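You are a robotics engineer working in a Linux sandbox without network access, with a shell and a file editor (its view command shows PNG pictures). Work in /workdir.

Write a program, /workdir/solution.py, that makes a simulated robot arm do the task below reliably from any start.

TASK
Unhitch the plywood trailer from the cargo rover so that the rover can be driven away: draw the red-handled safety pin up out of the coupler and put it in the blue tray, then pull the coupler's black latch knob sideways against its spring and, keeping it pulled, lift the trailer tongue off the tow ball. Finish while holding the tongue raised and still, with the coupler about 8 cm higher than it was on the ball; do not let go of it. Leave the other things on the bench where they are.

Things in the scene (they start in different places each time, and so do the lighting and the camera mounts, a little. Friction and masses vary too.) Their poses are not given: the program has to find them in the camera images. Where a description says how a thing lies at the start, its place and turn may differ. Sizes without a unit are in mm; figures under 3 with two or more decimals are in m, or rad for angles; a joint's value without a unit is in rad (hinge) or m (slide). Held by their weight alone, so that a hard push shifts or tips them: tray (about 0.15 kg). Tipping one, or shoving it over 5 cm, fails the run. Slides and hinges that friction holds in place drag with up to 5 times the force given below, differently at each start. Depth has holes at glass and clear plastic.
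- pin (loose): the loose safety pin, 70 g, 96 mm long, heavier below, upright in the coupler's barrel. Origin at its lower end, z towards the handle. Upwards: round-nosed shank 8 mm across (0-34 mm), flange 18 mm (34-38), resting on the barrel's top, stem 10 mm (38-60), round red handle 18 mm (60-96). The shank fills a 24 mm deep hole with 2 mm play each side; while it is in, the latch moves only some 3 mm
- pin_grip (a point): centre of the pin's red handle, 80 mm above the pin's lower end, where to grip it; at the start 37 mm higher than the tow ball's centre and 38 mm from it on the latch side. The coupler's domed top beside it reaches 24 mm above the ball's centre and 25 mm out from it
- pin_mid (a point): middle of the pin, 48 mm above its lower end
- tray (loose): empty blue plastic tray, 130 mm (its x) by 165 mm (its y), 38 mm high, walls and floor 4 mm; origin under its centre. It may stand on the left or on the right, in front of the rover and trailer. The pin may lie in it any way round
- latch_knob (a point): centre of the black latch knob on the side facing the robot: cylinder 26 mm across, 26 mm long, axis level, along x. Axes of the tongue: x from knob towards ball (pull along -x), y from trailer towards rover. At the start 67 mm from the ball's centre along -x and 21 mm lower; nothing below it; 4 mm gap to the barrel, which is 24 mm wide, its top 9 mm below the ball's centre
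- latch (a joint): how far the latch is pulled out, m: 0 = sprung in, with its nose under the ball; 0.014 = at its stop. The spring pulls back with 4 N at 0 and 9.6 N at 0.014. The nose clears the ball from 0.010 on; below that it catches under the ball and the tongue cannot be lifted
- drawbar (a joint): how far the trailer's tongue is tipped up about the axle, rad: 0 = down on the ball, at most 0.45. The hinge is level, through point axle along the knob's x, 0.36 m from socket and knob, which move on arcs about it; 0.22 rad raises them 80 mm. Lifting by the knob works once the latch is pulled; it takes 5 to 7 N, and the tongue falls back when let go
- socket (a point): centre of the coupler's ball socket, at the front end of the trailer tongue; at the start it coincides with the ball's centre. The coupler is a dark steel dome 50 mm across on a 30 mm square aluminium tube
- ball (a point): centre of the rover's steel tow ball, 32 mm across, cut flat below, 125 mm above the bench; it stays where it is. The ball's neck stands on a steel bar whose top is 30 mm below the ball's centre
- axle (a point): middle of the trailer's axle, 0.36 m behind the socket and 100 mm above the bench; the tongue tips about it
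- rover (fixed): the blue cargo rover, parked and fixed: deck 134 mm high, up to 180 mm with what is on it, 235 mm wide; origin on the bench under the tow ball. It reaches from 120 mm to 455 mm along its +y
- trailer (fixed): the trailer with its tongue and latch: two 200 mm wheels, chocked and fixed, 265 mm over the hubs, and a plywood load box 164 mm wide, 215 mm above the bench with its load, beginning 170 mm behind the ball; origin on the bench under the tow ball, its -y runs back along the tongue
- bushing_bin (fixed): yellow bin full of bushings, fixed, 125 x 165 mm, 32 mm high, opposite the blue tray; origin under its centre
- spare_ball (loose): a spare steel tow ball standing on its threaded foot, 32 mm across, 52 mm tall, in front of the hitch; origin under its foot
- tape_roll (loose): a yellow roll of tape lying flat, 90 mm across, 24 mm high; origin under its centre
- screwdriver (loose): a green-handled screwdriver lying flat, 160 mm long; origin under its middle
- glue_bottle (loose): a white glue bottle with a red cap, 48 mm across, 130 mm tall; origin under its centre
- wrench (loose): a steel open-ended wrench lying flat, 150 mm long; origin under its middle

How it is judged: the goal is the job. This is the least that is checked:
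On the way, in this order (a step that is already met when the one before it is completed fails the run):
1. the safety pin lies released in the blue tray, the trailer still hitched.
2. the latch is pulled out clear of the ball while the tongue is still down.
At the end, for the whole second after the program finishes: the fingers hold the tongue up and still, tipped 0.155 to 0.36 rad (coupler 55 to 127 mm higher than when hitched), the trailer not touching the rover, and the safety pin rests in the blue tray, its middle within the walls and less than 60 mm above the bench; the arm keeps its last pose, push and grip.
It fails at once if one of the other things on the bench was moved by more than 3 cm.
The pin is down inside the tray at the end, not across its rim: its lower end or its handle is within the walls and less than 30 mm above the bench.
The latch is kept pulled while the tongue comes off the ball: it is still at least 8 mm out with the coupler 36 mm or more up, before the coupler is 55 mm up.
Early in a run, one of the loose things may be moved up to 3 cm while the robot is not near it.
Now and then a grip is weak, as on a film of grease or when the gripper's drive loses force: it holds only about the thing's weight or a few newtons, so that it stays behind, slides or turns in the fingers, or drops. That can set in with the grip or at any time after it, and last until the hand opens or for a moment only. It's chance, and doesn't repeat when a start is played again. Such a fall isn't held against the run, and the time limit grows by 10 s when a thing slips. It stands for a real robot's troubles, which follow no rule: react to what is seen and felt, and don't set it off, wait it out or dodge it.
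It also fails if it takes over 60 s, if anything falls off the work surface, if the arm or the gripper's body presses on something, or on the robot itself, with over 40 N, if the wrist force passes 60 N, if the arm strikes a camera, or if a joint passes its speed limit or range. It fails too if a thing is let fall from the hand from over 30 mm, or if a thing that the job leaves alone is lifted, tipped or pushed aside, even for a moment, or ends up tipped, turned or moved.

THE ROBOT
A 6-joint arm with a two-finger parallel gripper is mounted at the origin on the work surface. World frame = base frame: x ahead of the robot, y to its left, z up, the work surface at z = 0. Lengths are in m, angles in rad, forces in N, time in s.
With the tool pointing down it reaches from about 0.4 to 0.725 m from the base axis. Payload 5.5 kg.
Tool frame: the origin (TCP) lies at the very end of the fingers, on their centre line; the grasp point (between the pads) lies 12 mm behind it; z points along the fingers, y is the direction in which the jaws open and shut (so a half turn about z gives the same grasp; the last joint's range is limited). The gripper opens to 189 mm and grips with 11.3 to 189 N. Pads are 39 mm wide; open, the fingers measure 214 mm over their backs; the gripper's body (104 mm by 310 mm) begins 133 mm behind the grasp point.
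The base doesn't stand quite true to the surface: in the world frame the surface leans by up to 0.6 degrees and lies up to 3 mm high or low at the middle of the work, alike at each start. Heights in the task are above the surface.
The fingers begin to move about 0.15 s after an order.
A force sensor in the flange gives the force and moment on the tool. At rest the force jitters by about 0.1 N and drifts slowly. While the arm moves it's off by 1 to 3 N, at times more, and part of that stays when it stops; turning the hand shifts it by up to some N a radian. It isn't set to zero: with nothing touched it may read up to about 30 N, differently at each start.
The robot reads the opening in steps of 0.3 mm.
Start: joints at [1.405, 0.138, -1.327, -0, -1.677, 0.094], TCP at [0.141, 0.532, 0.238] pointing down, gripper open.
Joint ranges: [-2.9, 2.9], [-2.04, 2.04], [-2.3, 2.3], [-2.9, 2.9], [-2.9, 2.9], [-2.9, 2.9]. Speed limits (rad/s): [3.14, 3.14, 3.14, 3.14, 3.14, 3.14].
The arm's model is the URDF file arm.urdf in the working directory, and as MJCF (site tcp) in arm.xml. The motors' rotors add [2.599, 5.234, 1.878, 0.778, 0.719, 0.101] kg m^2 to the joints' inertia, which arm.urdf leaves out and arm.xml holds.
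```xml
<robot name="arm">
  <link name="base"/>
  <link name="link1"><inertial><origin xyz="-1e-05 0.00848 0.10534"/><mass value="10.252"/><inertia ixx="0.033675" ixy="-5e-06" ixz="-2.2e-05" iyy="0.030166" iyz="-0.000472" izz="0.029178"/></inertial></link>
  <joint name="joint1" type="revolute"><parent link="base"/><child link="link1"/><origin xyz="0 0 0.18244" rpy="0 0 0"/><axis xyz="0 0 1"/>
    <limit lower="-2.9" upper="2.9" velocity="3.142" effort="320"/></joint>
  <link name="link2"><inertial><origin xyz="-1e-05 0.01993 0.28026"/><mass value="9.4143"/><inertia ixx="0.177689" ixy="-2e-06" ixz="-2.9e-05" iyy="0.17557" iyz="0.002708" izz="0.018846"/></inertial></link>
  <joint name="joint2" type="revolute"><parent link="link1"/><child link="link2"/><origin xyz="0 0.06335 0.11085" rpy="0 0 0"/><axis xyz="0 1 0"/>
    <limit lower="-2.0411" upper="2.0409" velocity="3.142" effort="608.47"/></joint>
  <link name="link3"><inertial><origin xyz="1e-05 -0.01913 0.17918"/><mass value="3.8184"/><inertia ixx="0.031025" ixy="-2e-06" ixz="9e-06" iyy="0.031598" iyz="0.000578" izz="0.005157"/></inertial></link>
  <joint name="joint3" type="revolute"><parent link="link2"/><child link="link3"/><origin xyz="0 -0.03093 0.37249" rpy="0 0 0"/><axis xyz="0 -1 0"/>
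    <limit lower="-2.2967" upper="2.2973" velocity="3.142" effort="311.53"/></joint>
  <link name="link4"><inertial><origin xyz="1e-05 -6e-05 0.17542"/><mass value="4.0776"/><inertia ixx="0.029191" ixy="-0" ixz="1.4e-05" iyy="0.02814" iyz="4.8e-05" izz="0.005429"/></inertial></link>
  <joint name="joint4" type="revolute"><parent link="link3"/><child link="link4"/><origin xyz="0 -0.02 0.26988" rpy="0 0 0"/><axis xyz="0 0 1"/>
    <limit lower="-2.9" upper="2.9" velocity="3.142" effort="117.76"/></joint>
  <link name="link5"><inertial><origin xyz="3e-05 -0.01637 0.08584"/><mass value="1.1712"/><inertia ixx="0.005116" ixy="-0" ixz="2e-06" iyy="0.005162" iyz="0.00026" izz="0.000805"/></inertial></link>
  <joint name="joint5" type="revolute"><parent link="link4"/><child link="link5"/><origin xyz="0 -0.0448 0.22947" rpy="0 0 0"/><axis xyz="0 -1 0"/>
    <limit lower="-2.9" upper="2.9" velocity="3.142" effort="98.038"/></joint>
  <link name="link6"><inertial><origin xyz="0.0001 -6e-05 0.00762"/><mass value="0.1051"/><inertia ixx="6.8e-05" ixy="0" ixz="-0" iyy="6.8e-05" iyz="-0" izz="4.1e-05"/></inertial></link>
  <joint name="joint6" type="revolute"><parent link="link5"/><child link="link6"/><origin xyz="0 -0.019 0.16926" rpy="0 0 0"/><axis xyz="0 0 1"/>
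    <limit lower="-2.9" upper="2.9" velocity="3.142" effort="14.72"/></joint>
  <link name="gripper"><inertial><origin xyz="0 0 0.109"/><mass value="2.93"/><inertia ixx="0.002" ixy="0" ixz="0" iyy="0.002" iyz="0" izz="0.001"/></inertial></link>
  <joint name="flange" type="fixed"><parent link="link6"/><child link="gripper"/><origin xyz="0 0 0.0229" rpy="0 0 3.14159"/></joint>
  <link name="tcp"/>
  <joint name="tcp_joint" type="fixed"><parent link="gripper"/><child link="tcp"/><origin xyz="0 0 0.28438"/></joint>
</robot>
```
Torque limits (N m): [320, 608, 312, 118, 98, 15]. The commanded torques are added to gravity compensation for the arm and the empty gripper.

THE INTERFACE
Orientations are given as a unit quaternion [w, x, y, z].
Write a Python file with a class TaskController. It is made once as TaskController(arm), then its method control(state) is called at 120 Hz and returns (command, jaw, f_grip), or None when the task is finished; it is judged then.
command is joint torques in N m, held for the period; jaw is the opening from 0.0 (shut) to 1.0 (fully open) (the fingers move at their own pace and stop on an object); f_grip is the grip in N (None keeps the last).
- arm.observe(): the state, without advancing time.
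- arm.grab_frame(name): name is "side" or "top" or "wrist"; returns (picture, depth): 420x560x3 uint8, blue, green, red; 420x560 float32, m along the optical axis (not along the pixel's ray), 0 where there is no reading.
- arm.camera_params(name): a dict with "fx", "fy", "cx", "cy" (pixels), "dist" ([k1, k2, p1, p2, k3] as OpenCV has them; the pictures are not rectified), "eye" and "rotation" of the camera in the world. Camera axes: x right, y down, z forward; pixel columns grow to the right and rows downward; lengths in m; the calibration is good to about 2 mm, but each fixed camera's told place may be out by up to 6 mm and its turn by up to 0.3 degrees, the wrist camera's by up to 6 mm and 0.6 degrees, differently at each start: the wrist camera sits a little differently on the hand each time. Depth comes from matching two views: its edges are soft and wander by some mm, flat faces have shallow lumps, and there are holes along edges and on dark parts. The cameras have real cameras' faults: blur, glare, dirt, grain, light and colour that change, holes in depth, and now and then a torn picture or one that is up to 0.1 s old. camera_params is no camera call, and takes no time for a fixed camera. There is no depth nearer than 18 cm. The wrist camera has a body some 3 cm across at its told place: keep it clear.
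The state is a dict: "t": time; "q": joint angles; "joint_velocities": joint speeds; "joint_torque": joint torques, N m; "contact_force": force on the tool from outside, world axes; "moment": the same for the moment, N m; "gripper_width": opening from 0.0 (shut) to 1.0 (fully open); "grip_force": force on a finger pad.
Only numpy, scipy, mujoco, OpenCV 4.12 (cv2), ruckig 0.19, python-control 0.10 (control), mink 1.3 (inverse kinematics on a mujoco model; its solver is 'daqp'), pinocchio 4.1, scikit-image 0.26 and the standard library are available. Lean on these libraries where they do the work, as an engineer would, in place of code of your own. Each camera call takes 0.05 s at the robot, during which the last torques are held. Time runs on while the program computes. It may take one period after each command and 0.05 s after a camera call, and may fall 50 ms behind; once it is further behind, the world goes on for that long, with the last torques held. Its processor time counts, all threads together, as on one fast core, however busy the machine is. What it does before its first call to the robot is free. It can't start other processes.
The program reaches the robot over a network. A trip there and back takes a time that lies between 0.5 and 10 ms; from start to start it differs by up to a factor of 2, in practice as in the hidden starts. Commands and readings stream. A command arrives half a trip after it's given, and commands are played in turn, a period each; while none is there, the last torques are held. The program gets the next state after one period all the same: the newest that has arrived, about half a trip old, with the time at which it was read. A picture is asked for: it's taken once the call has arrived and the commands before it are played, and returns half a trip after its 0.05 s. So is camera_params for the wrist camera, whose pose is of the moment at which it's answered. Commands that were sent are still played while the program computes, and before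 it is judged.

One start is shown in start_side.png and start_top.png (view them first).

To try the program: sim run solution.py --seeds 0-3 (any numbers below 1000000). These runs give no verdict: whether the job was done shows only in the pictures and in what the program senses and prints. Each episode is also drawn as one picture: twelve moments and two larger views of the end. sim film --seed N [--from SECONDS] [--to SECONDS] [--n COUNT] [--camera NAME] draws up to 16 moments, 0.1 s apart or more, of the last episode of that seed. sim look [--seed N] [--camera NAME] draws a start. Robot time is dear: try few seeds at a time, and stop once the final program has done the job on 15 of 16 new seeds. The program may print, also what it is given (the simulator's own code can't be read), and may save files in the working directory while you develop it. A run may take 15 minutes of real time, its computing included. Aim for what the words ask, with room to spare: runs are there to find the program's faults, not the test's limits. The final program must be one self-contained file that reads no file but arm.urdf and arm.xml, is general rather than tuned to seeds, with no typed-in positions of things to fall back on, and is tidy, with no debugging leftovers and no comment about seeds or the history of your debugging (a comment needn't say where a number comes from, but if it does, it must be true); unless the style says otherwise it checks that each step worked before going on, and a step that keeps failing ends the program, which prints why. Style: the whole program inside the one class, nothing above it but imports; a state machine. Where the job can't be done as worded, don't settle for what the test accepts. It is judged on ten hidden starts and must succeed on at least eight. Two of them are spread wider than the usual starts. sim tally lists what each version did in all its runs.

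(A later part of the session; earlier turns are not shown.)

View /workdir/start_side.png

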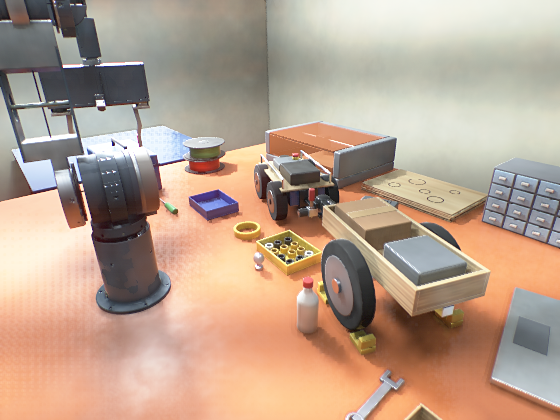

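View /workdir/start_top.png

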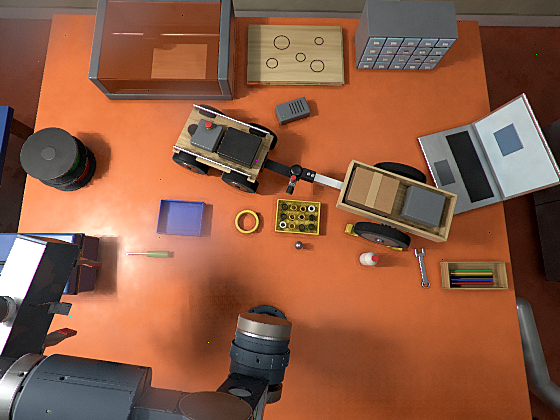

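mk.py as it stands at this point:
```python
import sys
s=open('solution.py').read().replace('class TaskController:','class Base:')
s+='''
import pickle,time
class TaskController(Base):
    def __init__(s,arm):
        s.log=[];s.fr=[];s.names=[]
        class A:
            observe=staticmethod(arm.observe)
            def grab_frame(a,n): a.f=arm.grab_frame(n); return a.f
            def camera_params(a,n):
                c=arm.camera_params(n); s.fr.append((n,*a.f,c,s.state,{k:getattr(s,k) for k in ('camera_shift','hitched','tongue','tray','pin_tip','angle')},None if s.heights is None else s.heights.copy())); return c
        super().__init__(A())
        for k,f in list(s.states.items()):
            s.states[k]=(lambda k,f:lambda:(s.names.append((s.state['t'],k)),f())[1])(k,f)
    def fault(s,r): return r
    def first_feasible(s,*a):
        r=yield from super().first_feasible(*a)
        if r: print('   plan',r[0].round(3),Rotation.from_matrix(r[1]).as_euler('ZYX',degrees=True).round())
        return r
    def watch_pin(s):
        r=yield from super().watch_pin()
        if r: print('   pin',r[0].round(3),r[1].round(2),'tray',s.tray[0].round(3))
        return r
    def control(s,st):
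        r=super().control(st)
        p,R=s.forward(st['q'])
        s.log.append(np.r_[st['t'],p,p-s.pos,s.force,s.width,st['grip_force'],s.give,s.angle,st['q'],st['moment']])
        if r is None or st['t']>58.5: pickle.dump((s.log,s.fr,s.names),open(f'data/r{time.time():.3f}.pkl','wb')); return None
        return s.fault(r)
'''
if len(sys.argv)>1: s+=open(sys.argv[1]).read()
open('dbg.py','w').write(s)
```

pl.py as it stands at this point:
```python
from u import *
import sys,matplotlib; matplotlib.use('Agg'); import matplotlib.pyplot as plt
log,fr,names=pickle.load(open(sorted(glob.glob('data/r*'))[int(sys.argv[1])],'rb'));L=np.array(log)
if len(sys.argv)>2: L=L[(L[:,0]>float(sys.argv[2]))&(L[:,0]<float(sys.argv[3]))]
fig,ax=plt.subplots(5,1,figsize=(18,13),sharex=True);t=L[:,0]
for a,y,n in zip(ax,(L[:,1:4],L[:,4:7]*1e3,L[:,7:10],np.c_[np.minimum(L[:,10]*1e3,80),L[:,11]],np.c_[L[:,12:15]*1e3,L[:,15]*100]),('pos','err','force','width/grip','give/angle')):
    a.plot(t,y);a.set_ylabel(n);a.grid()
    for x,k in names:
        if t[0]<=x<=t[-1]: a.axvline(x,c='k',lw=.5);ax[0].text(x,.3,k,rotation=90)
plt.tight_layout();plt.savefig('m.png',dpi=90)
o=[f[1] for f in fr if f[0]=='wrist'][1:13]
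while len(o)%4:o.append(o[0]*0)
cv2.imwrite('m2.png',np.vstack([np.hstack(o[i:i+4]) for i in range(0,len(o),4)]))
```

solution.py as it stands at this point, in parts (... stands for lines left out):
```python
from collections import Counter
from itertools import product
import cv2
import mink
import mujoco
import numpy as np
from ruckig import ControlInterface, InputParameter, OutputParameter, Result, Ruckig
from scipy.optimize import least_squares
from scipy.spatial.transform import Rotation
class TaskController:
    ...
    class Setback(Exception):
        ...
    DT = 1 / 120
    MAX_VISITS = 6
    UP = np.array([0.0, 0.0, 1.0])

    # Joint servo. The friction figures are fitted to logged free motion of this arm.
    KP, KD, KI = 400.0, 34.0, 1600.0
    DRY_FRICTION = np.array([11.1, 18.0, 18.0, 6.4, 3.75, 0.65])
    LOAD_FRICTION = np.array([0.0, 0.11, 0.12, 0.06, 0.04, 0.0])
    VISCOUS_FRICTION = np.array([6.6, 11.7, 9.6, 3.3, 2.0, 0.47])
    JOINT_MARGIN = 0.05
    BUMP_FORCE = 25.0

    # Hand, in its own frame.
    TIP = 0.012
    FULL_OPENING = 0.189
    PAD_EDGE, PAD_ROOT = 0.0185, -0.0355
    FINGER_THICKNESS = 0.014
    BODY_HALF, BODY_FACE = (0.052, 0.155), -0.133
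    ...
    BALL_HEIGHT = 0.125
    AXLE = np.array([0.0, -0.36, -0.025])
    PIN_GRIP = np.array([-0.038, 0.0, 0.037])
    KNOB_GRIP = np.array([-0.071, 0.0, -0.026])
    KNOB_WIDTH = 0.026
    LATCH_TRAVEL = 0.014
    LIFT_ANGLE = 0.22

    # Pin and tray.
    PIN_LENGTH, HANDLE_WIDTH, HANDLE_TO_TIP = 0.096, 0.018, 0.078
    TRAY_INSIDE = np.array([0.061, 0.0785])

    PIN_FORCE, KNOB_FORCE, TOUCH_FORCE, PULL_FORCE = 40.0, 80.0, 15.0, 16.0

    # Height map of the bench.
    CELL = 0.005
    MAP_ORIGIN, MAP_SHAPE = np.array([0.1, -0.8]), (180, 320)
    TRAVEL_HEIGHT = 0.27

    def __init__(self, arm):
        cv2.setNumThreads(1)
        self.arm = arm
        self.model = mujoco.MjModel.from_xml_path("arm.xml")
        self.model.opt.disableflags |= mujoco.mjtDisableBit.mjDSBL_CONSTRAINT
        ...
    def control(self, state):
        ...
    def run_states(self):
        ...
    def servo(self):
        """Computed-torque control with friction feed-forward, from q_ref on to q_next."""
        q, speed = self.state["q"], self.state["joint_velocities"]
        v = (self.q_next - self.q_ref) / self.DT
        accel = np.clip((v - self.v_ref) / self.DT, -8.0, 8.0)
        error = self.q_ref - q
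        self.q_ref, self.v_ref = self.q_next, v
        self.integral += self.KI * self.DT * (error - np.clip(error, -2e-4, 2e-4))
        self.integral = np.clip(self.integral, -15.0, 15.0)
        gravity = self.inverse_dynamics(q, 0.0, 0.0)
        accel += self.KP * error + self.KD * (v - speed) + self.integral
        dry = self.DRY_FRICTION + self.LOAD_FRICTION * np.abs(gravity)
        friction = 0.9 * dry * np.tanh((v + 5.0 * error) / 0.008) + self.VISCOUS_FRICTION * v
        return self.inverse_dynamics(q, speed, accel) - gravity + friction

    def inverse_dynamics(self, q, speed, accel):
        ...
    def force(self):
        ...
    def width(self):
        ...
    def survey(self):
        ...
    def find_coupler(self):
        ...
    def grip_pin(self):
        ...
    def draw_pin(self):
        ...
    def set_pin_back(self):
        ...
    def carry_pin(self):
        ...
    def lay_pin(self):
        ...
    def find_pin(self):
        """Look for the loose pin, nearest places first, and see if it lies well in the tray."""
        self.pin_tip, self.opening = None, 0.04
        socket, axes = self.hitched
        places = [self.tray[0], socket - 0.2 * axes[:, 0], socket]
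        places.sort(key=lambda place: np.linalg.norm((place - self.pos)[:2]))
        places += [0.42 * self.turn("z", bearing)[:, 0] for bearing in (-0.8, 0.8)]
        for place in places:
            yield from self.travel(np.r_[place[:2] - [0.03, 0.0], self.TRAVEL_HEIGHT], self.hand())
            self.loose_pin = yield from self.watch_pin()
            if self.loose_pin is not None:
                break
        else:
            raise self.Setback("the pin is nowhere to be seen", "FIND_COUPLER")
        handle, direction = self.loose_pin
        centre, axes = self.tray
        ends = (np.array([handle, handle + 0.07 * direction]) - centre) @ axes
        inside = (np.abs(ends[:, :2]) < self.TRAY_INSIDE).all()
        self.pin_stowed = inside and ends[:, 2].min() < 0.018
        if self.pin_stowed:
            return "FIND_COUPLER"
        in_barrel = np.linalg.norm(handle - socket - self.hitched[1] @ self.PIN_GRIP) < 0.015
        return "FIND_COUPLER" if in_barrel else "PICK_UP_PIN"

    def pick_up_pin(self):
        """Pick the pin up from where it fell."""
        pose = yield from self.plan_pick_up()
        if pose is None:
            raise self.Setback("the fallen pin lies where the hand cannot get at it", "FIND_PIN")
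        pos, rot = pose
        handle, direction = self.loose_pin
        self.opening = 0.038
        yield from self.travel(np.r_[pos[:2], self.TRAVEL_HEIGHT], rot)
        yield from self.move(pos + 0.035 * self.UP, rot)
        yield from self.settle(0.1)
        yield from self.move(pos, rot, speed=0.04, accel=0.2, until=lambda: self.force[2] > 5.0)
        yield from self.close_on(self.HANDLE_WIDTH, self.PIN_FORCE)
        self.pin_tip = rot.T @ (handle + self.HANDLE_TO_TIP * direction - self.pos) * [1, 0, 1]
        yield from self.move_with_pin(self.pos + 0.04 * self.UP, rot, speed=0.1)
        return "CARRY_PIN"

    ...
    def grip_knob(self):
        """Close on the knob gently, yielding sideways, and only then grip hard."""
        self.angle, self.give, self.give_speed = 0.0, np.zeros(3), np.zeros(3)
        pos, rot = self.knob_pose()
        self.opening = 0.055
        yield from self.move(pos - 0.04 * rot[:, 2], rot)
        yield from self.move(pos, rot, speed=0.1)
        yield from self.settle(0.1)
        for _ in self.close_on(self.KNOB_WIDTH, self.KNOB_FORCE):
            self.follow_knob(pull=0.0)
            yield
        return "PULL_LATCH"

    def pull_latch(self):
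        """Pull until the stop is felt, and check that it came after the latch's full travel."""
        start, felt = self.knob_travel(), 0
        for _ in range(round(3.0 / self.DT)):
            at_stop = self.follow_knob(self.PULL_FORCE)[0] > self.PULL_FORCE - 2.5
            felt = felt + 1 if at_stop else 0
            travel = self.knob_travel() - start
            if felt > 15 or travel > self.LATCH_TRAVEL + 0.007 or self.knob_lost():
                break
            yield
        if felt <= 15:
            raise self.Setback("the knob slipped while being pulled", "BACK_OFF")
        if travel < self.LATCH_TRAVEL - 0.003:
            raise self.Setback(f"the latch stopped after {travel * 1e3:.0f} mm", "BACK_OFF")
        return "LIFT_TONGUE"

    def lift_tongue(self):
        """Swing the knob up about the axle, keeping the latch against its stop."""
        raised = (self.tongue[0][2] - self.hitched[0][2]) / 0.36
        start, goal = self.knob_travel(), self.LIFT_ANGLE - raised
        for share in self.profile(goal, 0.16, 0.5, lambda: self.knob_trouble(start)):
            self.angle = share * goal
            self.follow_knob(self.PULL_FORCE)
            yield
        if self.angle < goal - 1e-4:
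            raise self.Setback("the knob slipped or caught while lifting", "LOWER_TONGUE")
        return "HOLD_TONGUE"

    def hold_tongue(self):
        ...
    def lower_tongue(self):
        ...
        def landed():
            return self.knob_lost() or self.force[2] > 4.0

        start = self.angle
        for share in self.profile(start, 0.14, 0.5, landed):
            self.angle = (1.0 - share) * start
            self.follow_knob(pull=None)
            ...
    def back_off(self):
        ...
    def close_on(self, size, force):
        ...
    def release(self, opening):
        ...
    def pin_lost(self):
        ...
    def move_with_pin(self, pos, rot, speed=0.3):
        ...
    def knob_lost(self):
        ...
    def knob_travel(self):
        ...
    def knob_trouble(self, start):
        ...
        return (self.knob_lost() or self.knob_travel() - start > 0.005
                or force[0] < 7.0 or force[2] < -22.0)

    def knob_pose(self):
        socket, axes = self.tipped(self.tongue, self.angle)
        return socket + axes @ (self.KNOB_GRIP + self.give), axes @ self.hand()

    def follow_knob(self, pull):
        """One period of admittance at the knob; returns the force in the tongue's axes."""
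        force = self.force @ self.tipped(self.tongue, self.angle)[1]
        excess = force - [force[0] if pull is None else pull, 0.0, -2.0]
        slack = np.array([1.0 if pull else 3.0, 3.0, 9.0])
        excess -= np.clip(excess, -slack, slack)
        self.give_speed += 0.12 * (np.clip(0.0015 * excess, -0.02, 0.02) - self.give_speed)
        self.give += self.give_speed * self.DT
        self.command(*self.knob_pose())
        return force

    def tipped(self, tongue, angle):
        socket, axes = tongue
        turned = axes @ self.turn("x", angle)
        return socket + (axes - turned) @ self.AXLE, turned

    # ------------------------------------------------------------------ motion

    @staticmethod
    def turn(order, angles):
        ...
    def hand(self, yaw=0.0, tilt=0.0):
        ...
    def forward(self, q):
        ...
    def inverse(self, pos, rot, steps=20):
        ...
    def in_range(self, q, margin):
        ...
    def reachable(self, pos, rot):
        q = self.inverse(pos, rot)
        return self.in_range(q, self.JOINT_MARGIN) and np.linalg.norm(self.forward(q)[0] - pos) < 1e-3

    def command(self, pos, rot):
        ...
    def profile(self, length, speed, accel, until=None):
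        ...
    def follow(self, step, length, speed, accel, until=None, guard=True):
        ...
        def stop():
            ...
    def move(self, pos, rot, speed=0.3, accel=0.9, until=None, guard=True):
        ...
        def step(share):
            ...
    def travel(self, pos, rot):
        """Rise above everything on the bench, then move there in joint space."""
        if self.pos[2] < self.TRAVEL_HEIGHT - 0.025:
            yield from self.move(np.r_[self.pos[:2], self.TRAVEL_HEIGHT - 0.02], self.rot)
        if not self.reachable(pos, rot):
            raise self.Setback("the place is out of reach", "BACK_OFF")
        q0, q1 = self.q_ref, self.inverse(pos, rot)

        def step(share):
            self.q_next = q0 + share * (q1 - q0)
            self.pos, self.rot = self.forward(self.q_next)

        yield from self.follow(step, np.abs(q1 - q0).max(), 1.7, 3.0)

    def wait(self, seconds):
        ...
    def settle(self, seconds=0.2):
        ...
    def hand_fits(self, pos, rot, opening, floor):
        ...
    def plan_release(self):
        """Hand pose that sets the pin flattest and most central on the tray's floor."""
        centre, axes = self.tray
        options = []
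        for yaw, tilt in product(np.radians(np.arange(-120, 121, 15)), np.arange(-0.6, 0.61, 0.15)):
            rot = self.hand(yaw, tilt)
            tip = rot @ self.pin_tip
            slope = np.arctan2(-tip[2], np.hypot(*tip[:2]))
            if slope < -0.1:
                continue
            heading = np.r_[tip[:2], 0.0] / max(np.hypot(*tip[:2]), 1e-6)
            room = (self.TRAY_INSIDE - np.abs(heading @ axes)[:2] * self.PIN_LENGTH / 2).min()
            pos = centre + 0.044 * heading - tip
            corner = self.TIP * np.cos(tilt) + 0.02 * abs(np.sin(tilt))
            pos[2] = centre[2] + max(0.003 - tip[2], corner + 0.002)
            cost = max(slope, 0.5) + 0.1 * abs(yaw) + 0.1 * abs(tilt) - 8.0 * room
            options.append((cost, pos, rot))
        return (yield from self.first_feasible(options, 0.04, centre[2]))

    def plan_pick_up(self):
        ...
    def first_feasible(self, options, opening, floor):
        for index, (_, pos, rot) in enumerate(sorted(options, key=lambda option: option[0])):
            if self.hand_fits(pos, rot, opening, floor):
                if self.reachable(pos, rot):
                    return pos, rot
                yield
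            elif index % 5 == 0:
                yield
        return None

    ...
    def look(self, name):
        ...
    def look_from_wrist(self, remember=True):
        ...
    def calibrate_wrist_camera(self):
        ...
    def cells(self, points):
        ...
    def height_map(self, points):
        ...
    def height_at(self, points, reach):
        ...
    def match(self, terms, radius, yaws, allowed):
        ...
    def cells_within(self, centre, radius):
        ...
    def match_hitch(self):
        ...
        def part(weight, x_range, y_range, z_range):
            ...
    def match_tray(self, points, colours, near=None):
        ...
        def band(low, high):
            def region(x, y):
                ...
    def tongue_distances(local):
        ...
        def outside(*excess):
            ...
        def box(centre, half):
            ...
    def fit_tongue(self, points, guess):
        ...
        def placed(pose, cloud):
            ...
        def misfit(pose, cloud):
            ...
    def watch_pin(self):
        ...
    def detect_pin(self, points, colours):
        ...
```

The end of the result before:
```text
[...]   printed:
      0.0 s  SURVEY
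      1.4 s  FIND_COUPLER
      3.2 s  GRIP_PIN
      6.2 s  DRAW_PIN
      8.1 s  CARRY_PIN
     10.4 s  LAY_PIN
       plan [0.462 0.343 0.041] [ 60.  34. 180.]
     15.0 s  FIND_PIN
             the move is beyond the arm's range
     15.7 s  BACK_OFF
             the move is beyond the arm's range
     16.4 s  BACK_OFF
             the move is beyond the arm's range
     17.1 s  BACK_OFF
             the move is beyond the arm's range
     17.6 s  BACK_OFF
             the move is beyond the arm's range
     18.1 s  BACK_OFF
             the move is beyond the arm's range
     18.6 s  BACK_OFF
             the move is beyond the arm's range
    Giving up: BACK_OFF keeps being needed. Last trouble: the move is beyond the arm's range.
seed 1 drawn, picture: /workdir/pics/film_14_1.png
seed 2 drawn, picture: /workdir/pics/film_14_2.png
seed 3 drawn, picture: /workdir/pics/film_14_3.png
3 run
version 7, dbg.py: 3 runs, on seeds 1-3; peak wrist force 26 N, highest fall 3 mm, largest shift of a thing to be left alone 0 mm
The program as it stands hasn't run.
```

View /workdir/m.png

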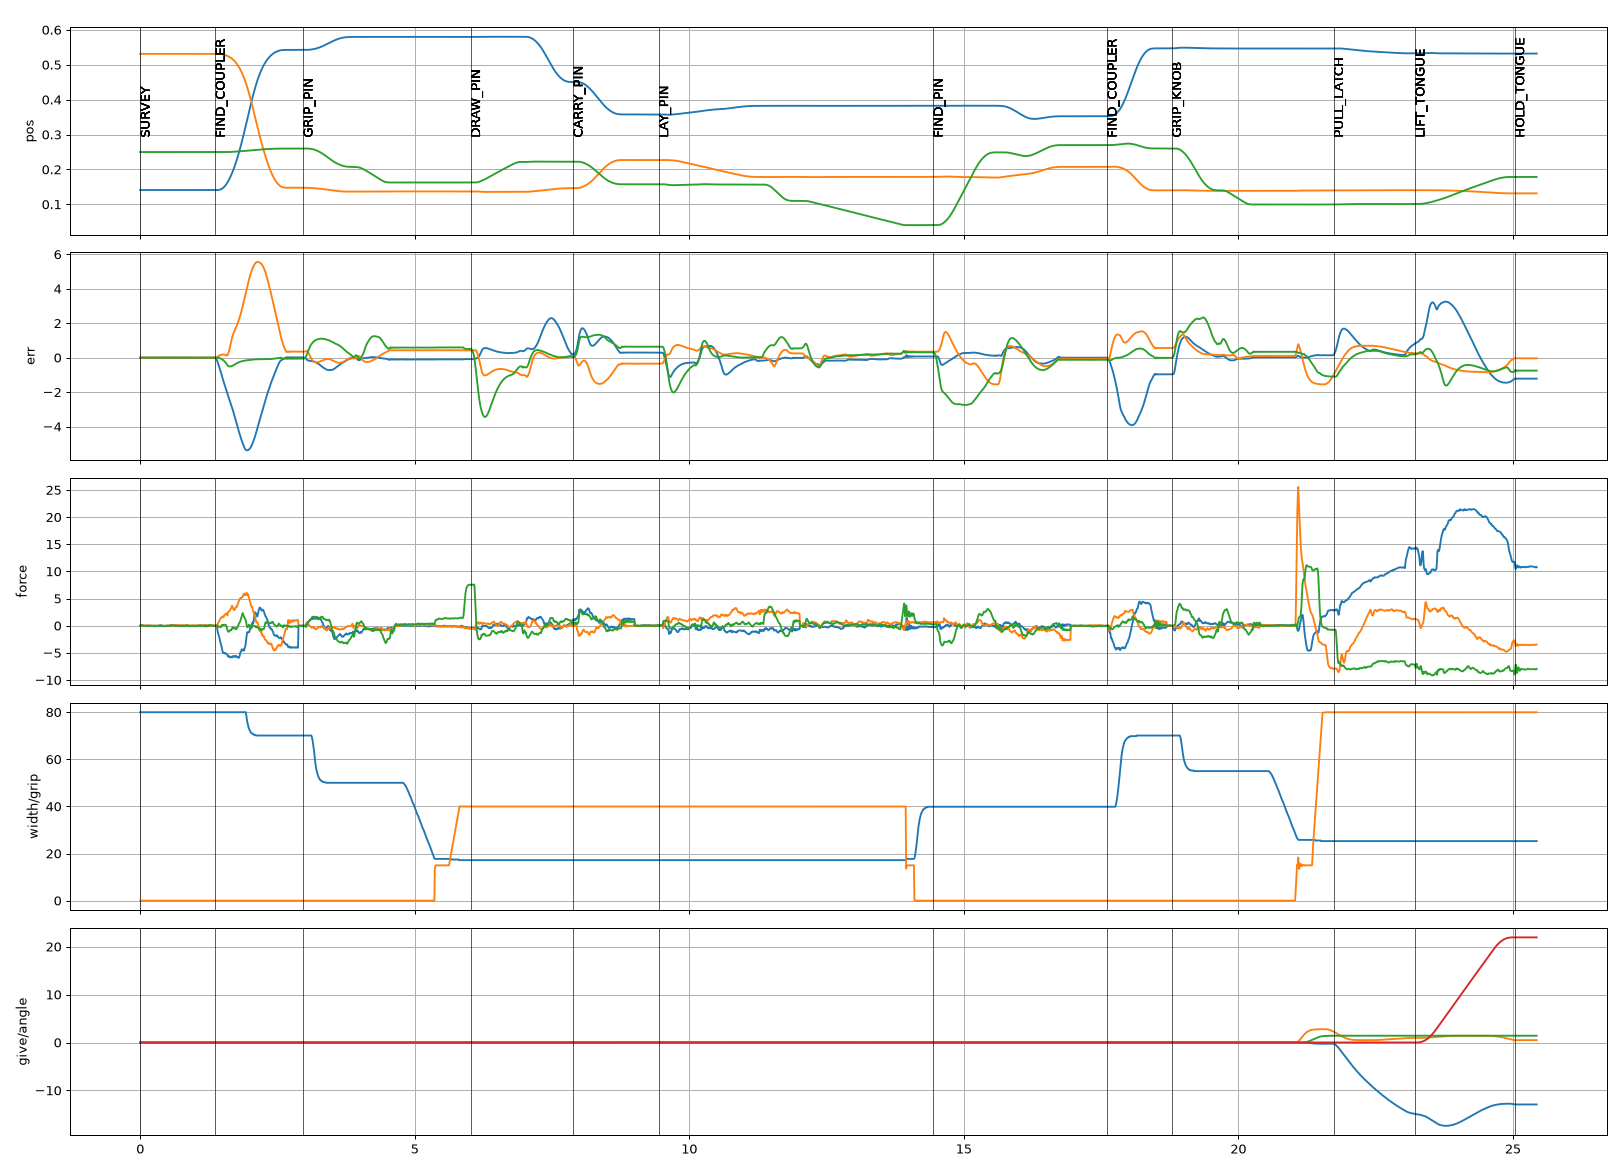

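```bash
cd /workdir; cat > ed.py <<'E'
s=open('solution.py').read()
def rep(a,b):
    global s
    assert s.count(a)==1,(a,s.count(a)); s=s.replace(a,b)
def between(a,b,c):
    global s
    i=s.index(a); j=s.index(b,i); s=s[:i]+c+s[j:]
def save(): open('solution.py','w').write(s)
E
python - <<'E'
from ed import *
rep("""        friction = 0.9 * dry * np.tanh""","""        dry *= 0.88 + 0.12 * np.tanh(np.abs(v) / 0.02)    # under-compensated at rest: no hunting
        friction = dry * np.tanh""")
rep("""        return self.in_range(q, self.JOINT_MARGIN) and np.linalg.norm(self.forward(q)[0] - pos) < 1e-3
""","""        return (self.in_range(q, self.JOINT_MARGIN) and q[2] < -self.ELBOW_MARGIN
                and np.linalg.norm(self.forward(q)[0] - pos) < 1e-3)
""")
rep("    JOINT_MARGIN = 0.05\n","    JOINT_MARGIN, ELBOW_MARGIN = 0.05, 0.45\n")
rep("""                if self.reachable(pos, rot):
                    return""","""                if self.reachable(pos, rot) and self.reachable(np.r_[pos[:2], self.TRAVEL_HEIGHT], rot):
                    return""")
rep("np.arange(-0.6, 0.61, 0.15)","np.arange(-0.45, 0.46, 0.15)")
rep("TRAVEL_HEIGHT = 0.27","TRAVEL_HEIGHT = 0.26")
rep("self.TRAVEL_HEIGHT - 0.025","self.TRAVEL_HEIGHT - 0.015")
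rep("self.TRAVEL_HEIGHT - 0.02]","self.TRAVEL_HEIGHT]")
rep("40.0, 80.0, 15.0, 16.0","40.0, 80.0, 12.0, 18.0")
between("    def follow_knob","    def tipped",'''    def follow_knob(self, pull):
        """One period of admittance at the knob; returns the force in the tongue's axes.

        The hand yields to whatever force lies outside a band. The band along the latch is
        given as pull; those across it allow for the sensor's errors and the tongue's weight.
        """
        force = self.force @ self.tipped(self.tongue, self.angle)[1]
        excess = force - np.clip(force, [pull[0], -3.0, -11.0], [pull[1], 3.0, 7.0])
        self.give_speed += 0.12 * (np.clip(0.0015 * excess, -0.02, 0.02) - self.give_speed)
        self.give += self.give_speed * self.DT
        self.command(*self.knob_pose())
        return force

''')
rep("PIN_FORCE, KNOB_FORCE, TOUCH_FORCE, PULL_FORCE = 40.0, 80.0, 12.0, 18.0","PIN_FORCE, KNOB_FORCE, TOUCH_FORCE = 40.0, 80.0, 12.0\n    STOP_FORCE = 14.5                        # more than the latch's spring can pull\n    PULL_BAND = (17.0, 24.0)")
rep("follow_knob(pull=0.0)","follow_knob(pull=(-3.0, 3.0))")
rep("at_stop = self.follow_knob(self.PULL_FORCE)[0] > self.PULL_FORCE - 2.5","at_stop = self.follow_knob(self.PULL_BAND)[0] > self.STOP_FORCE")
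rep("self.follow_knob(self.PULL_FORCE)","self.follow_knob(self.PULL_BAND)")
rep("self.follow_knob(pull=None)","self.follow_knob(pull=(-3.0, self.PULL_BAND[1]))")
save()
E
sed -i 's/s.give,s.angle,/s.give,s.angle,(s.knob_travel()+s.tongue[0]@s.tongue[1][:,0]-.071 if s.tongue else 0),/' mk.py
sed -i 's/L\[:,15\]\*100\]/L[:,15]*100,np.clip(L[:,16]*1e3,-3,25)]/' pl.py
python mk.py; sim run dbg.py --seeds 3; sim run dbg.py --seeds 5; python pl.py -1;sim tally | tail -2
```

View /workdir/m.png

```text
seed 3: ran (26.37 s, 0.47 s of it while the program computed)
  peaks (forces smoothed over 0.04 s; joint_speed as a share of its limit): {'wrist_N': 31.22, 'joint_speed': 0.54}
  printed:
      0.0 s  SURVEY
      1.2 s  FIND_COUPLER
      3.1 s  GRIP_PIN
      6.1 s  DRAW_PIN
      8.0 s  CARRY_PIN
     10.2 s  LAY_PIN
       plan [0.464 0.301 0.051] [-45.  26. 180.]
     14.3 s  FIND_PIN
       pin [0.474 0.291 0.014] [-0.72  0.69  0.  ] tray [0.448 0.317 0.005]
     17.2 s  FIND_COUPLER
     18.7 s  GRIP_KNOB
     21.6 s  PULL_LATCH
     22.8 s  LIFT_TONGUE
     24.7 s  HOLD_TONGUE
             the coupler is 78 mm up
     25.1 s  Done: pin in the tray, tongue held up.
seed 3 drawn, picture: /workdir/pics/film_15_3.png
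1 run
seed 5: ran (29.17 s, 0.56 s of it while the program computed)
  peaks (forces smoothed over 0.04 s; joint_speed as a share of its limit): {'wrist_N': 30.75, 'joint_speed': 0.56}
  printed:
      0.0 s  SURVEY
      1.3 s  FIND_COUPLER
      2.9 s  GRIP_PIN
      5.9 s  DRAW_PIN
      7.8 s  CARRY_PIN
     11.0 s  LAY_PIN
       plan [ 0.396 -0.32   0.048] [-105.   26. -180.]
     16.3 s  FIND_PIN
       pin [ 0.392 -0.335  0.011] [0.31 0.95 0.  ] tray [ 0.402 -0.298  0.002]
     19.9 s  FIND_COUPLER
     21.4 s  GRIP_KNOB
     24.4 s  PULL_LATCH
     25.6 s  LIFT_TONGUE
     27.5 s  HOLD_TONGUE
             the coupler is 78 mm up
     27.9 s  Done: pin in the tray, tongue held up.
seed 5 drawn, picture: /workdir/pics/film_16_5.png
1 run
version 8, dbg.py: 2 runs, on seeds 3,5; peak wrist force 31 N, highest fall 4 mm, largest shift of a thing to be left alone 0 mm
The program as it stands hasn't run.
```

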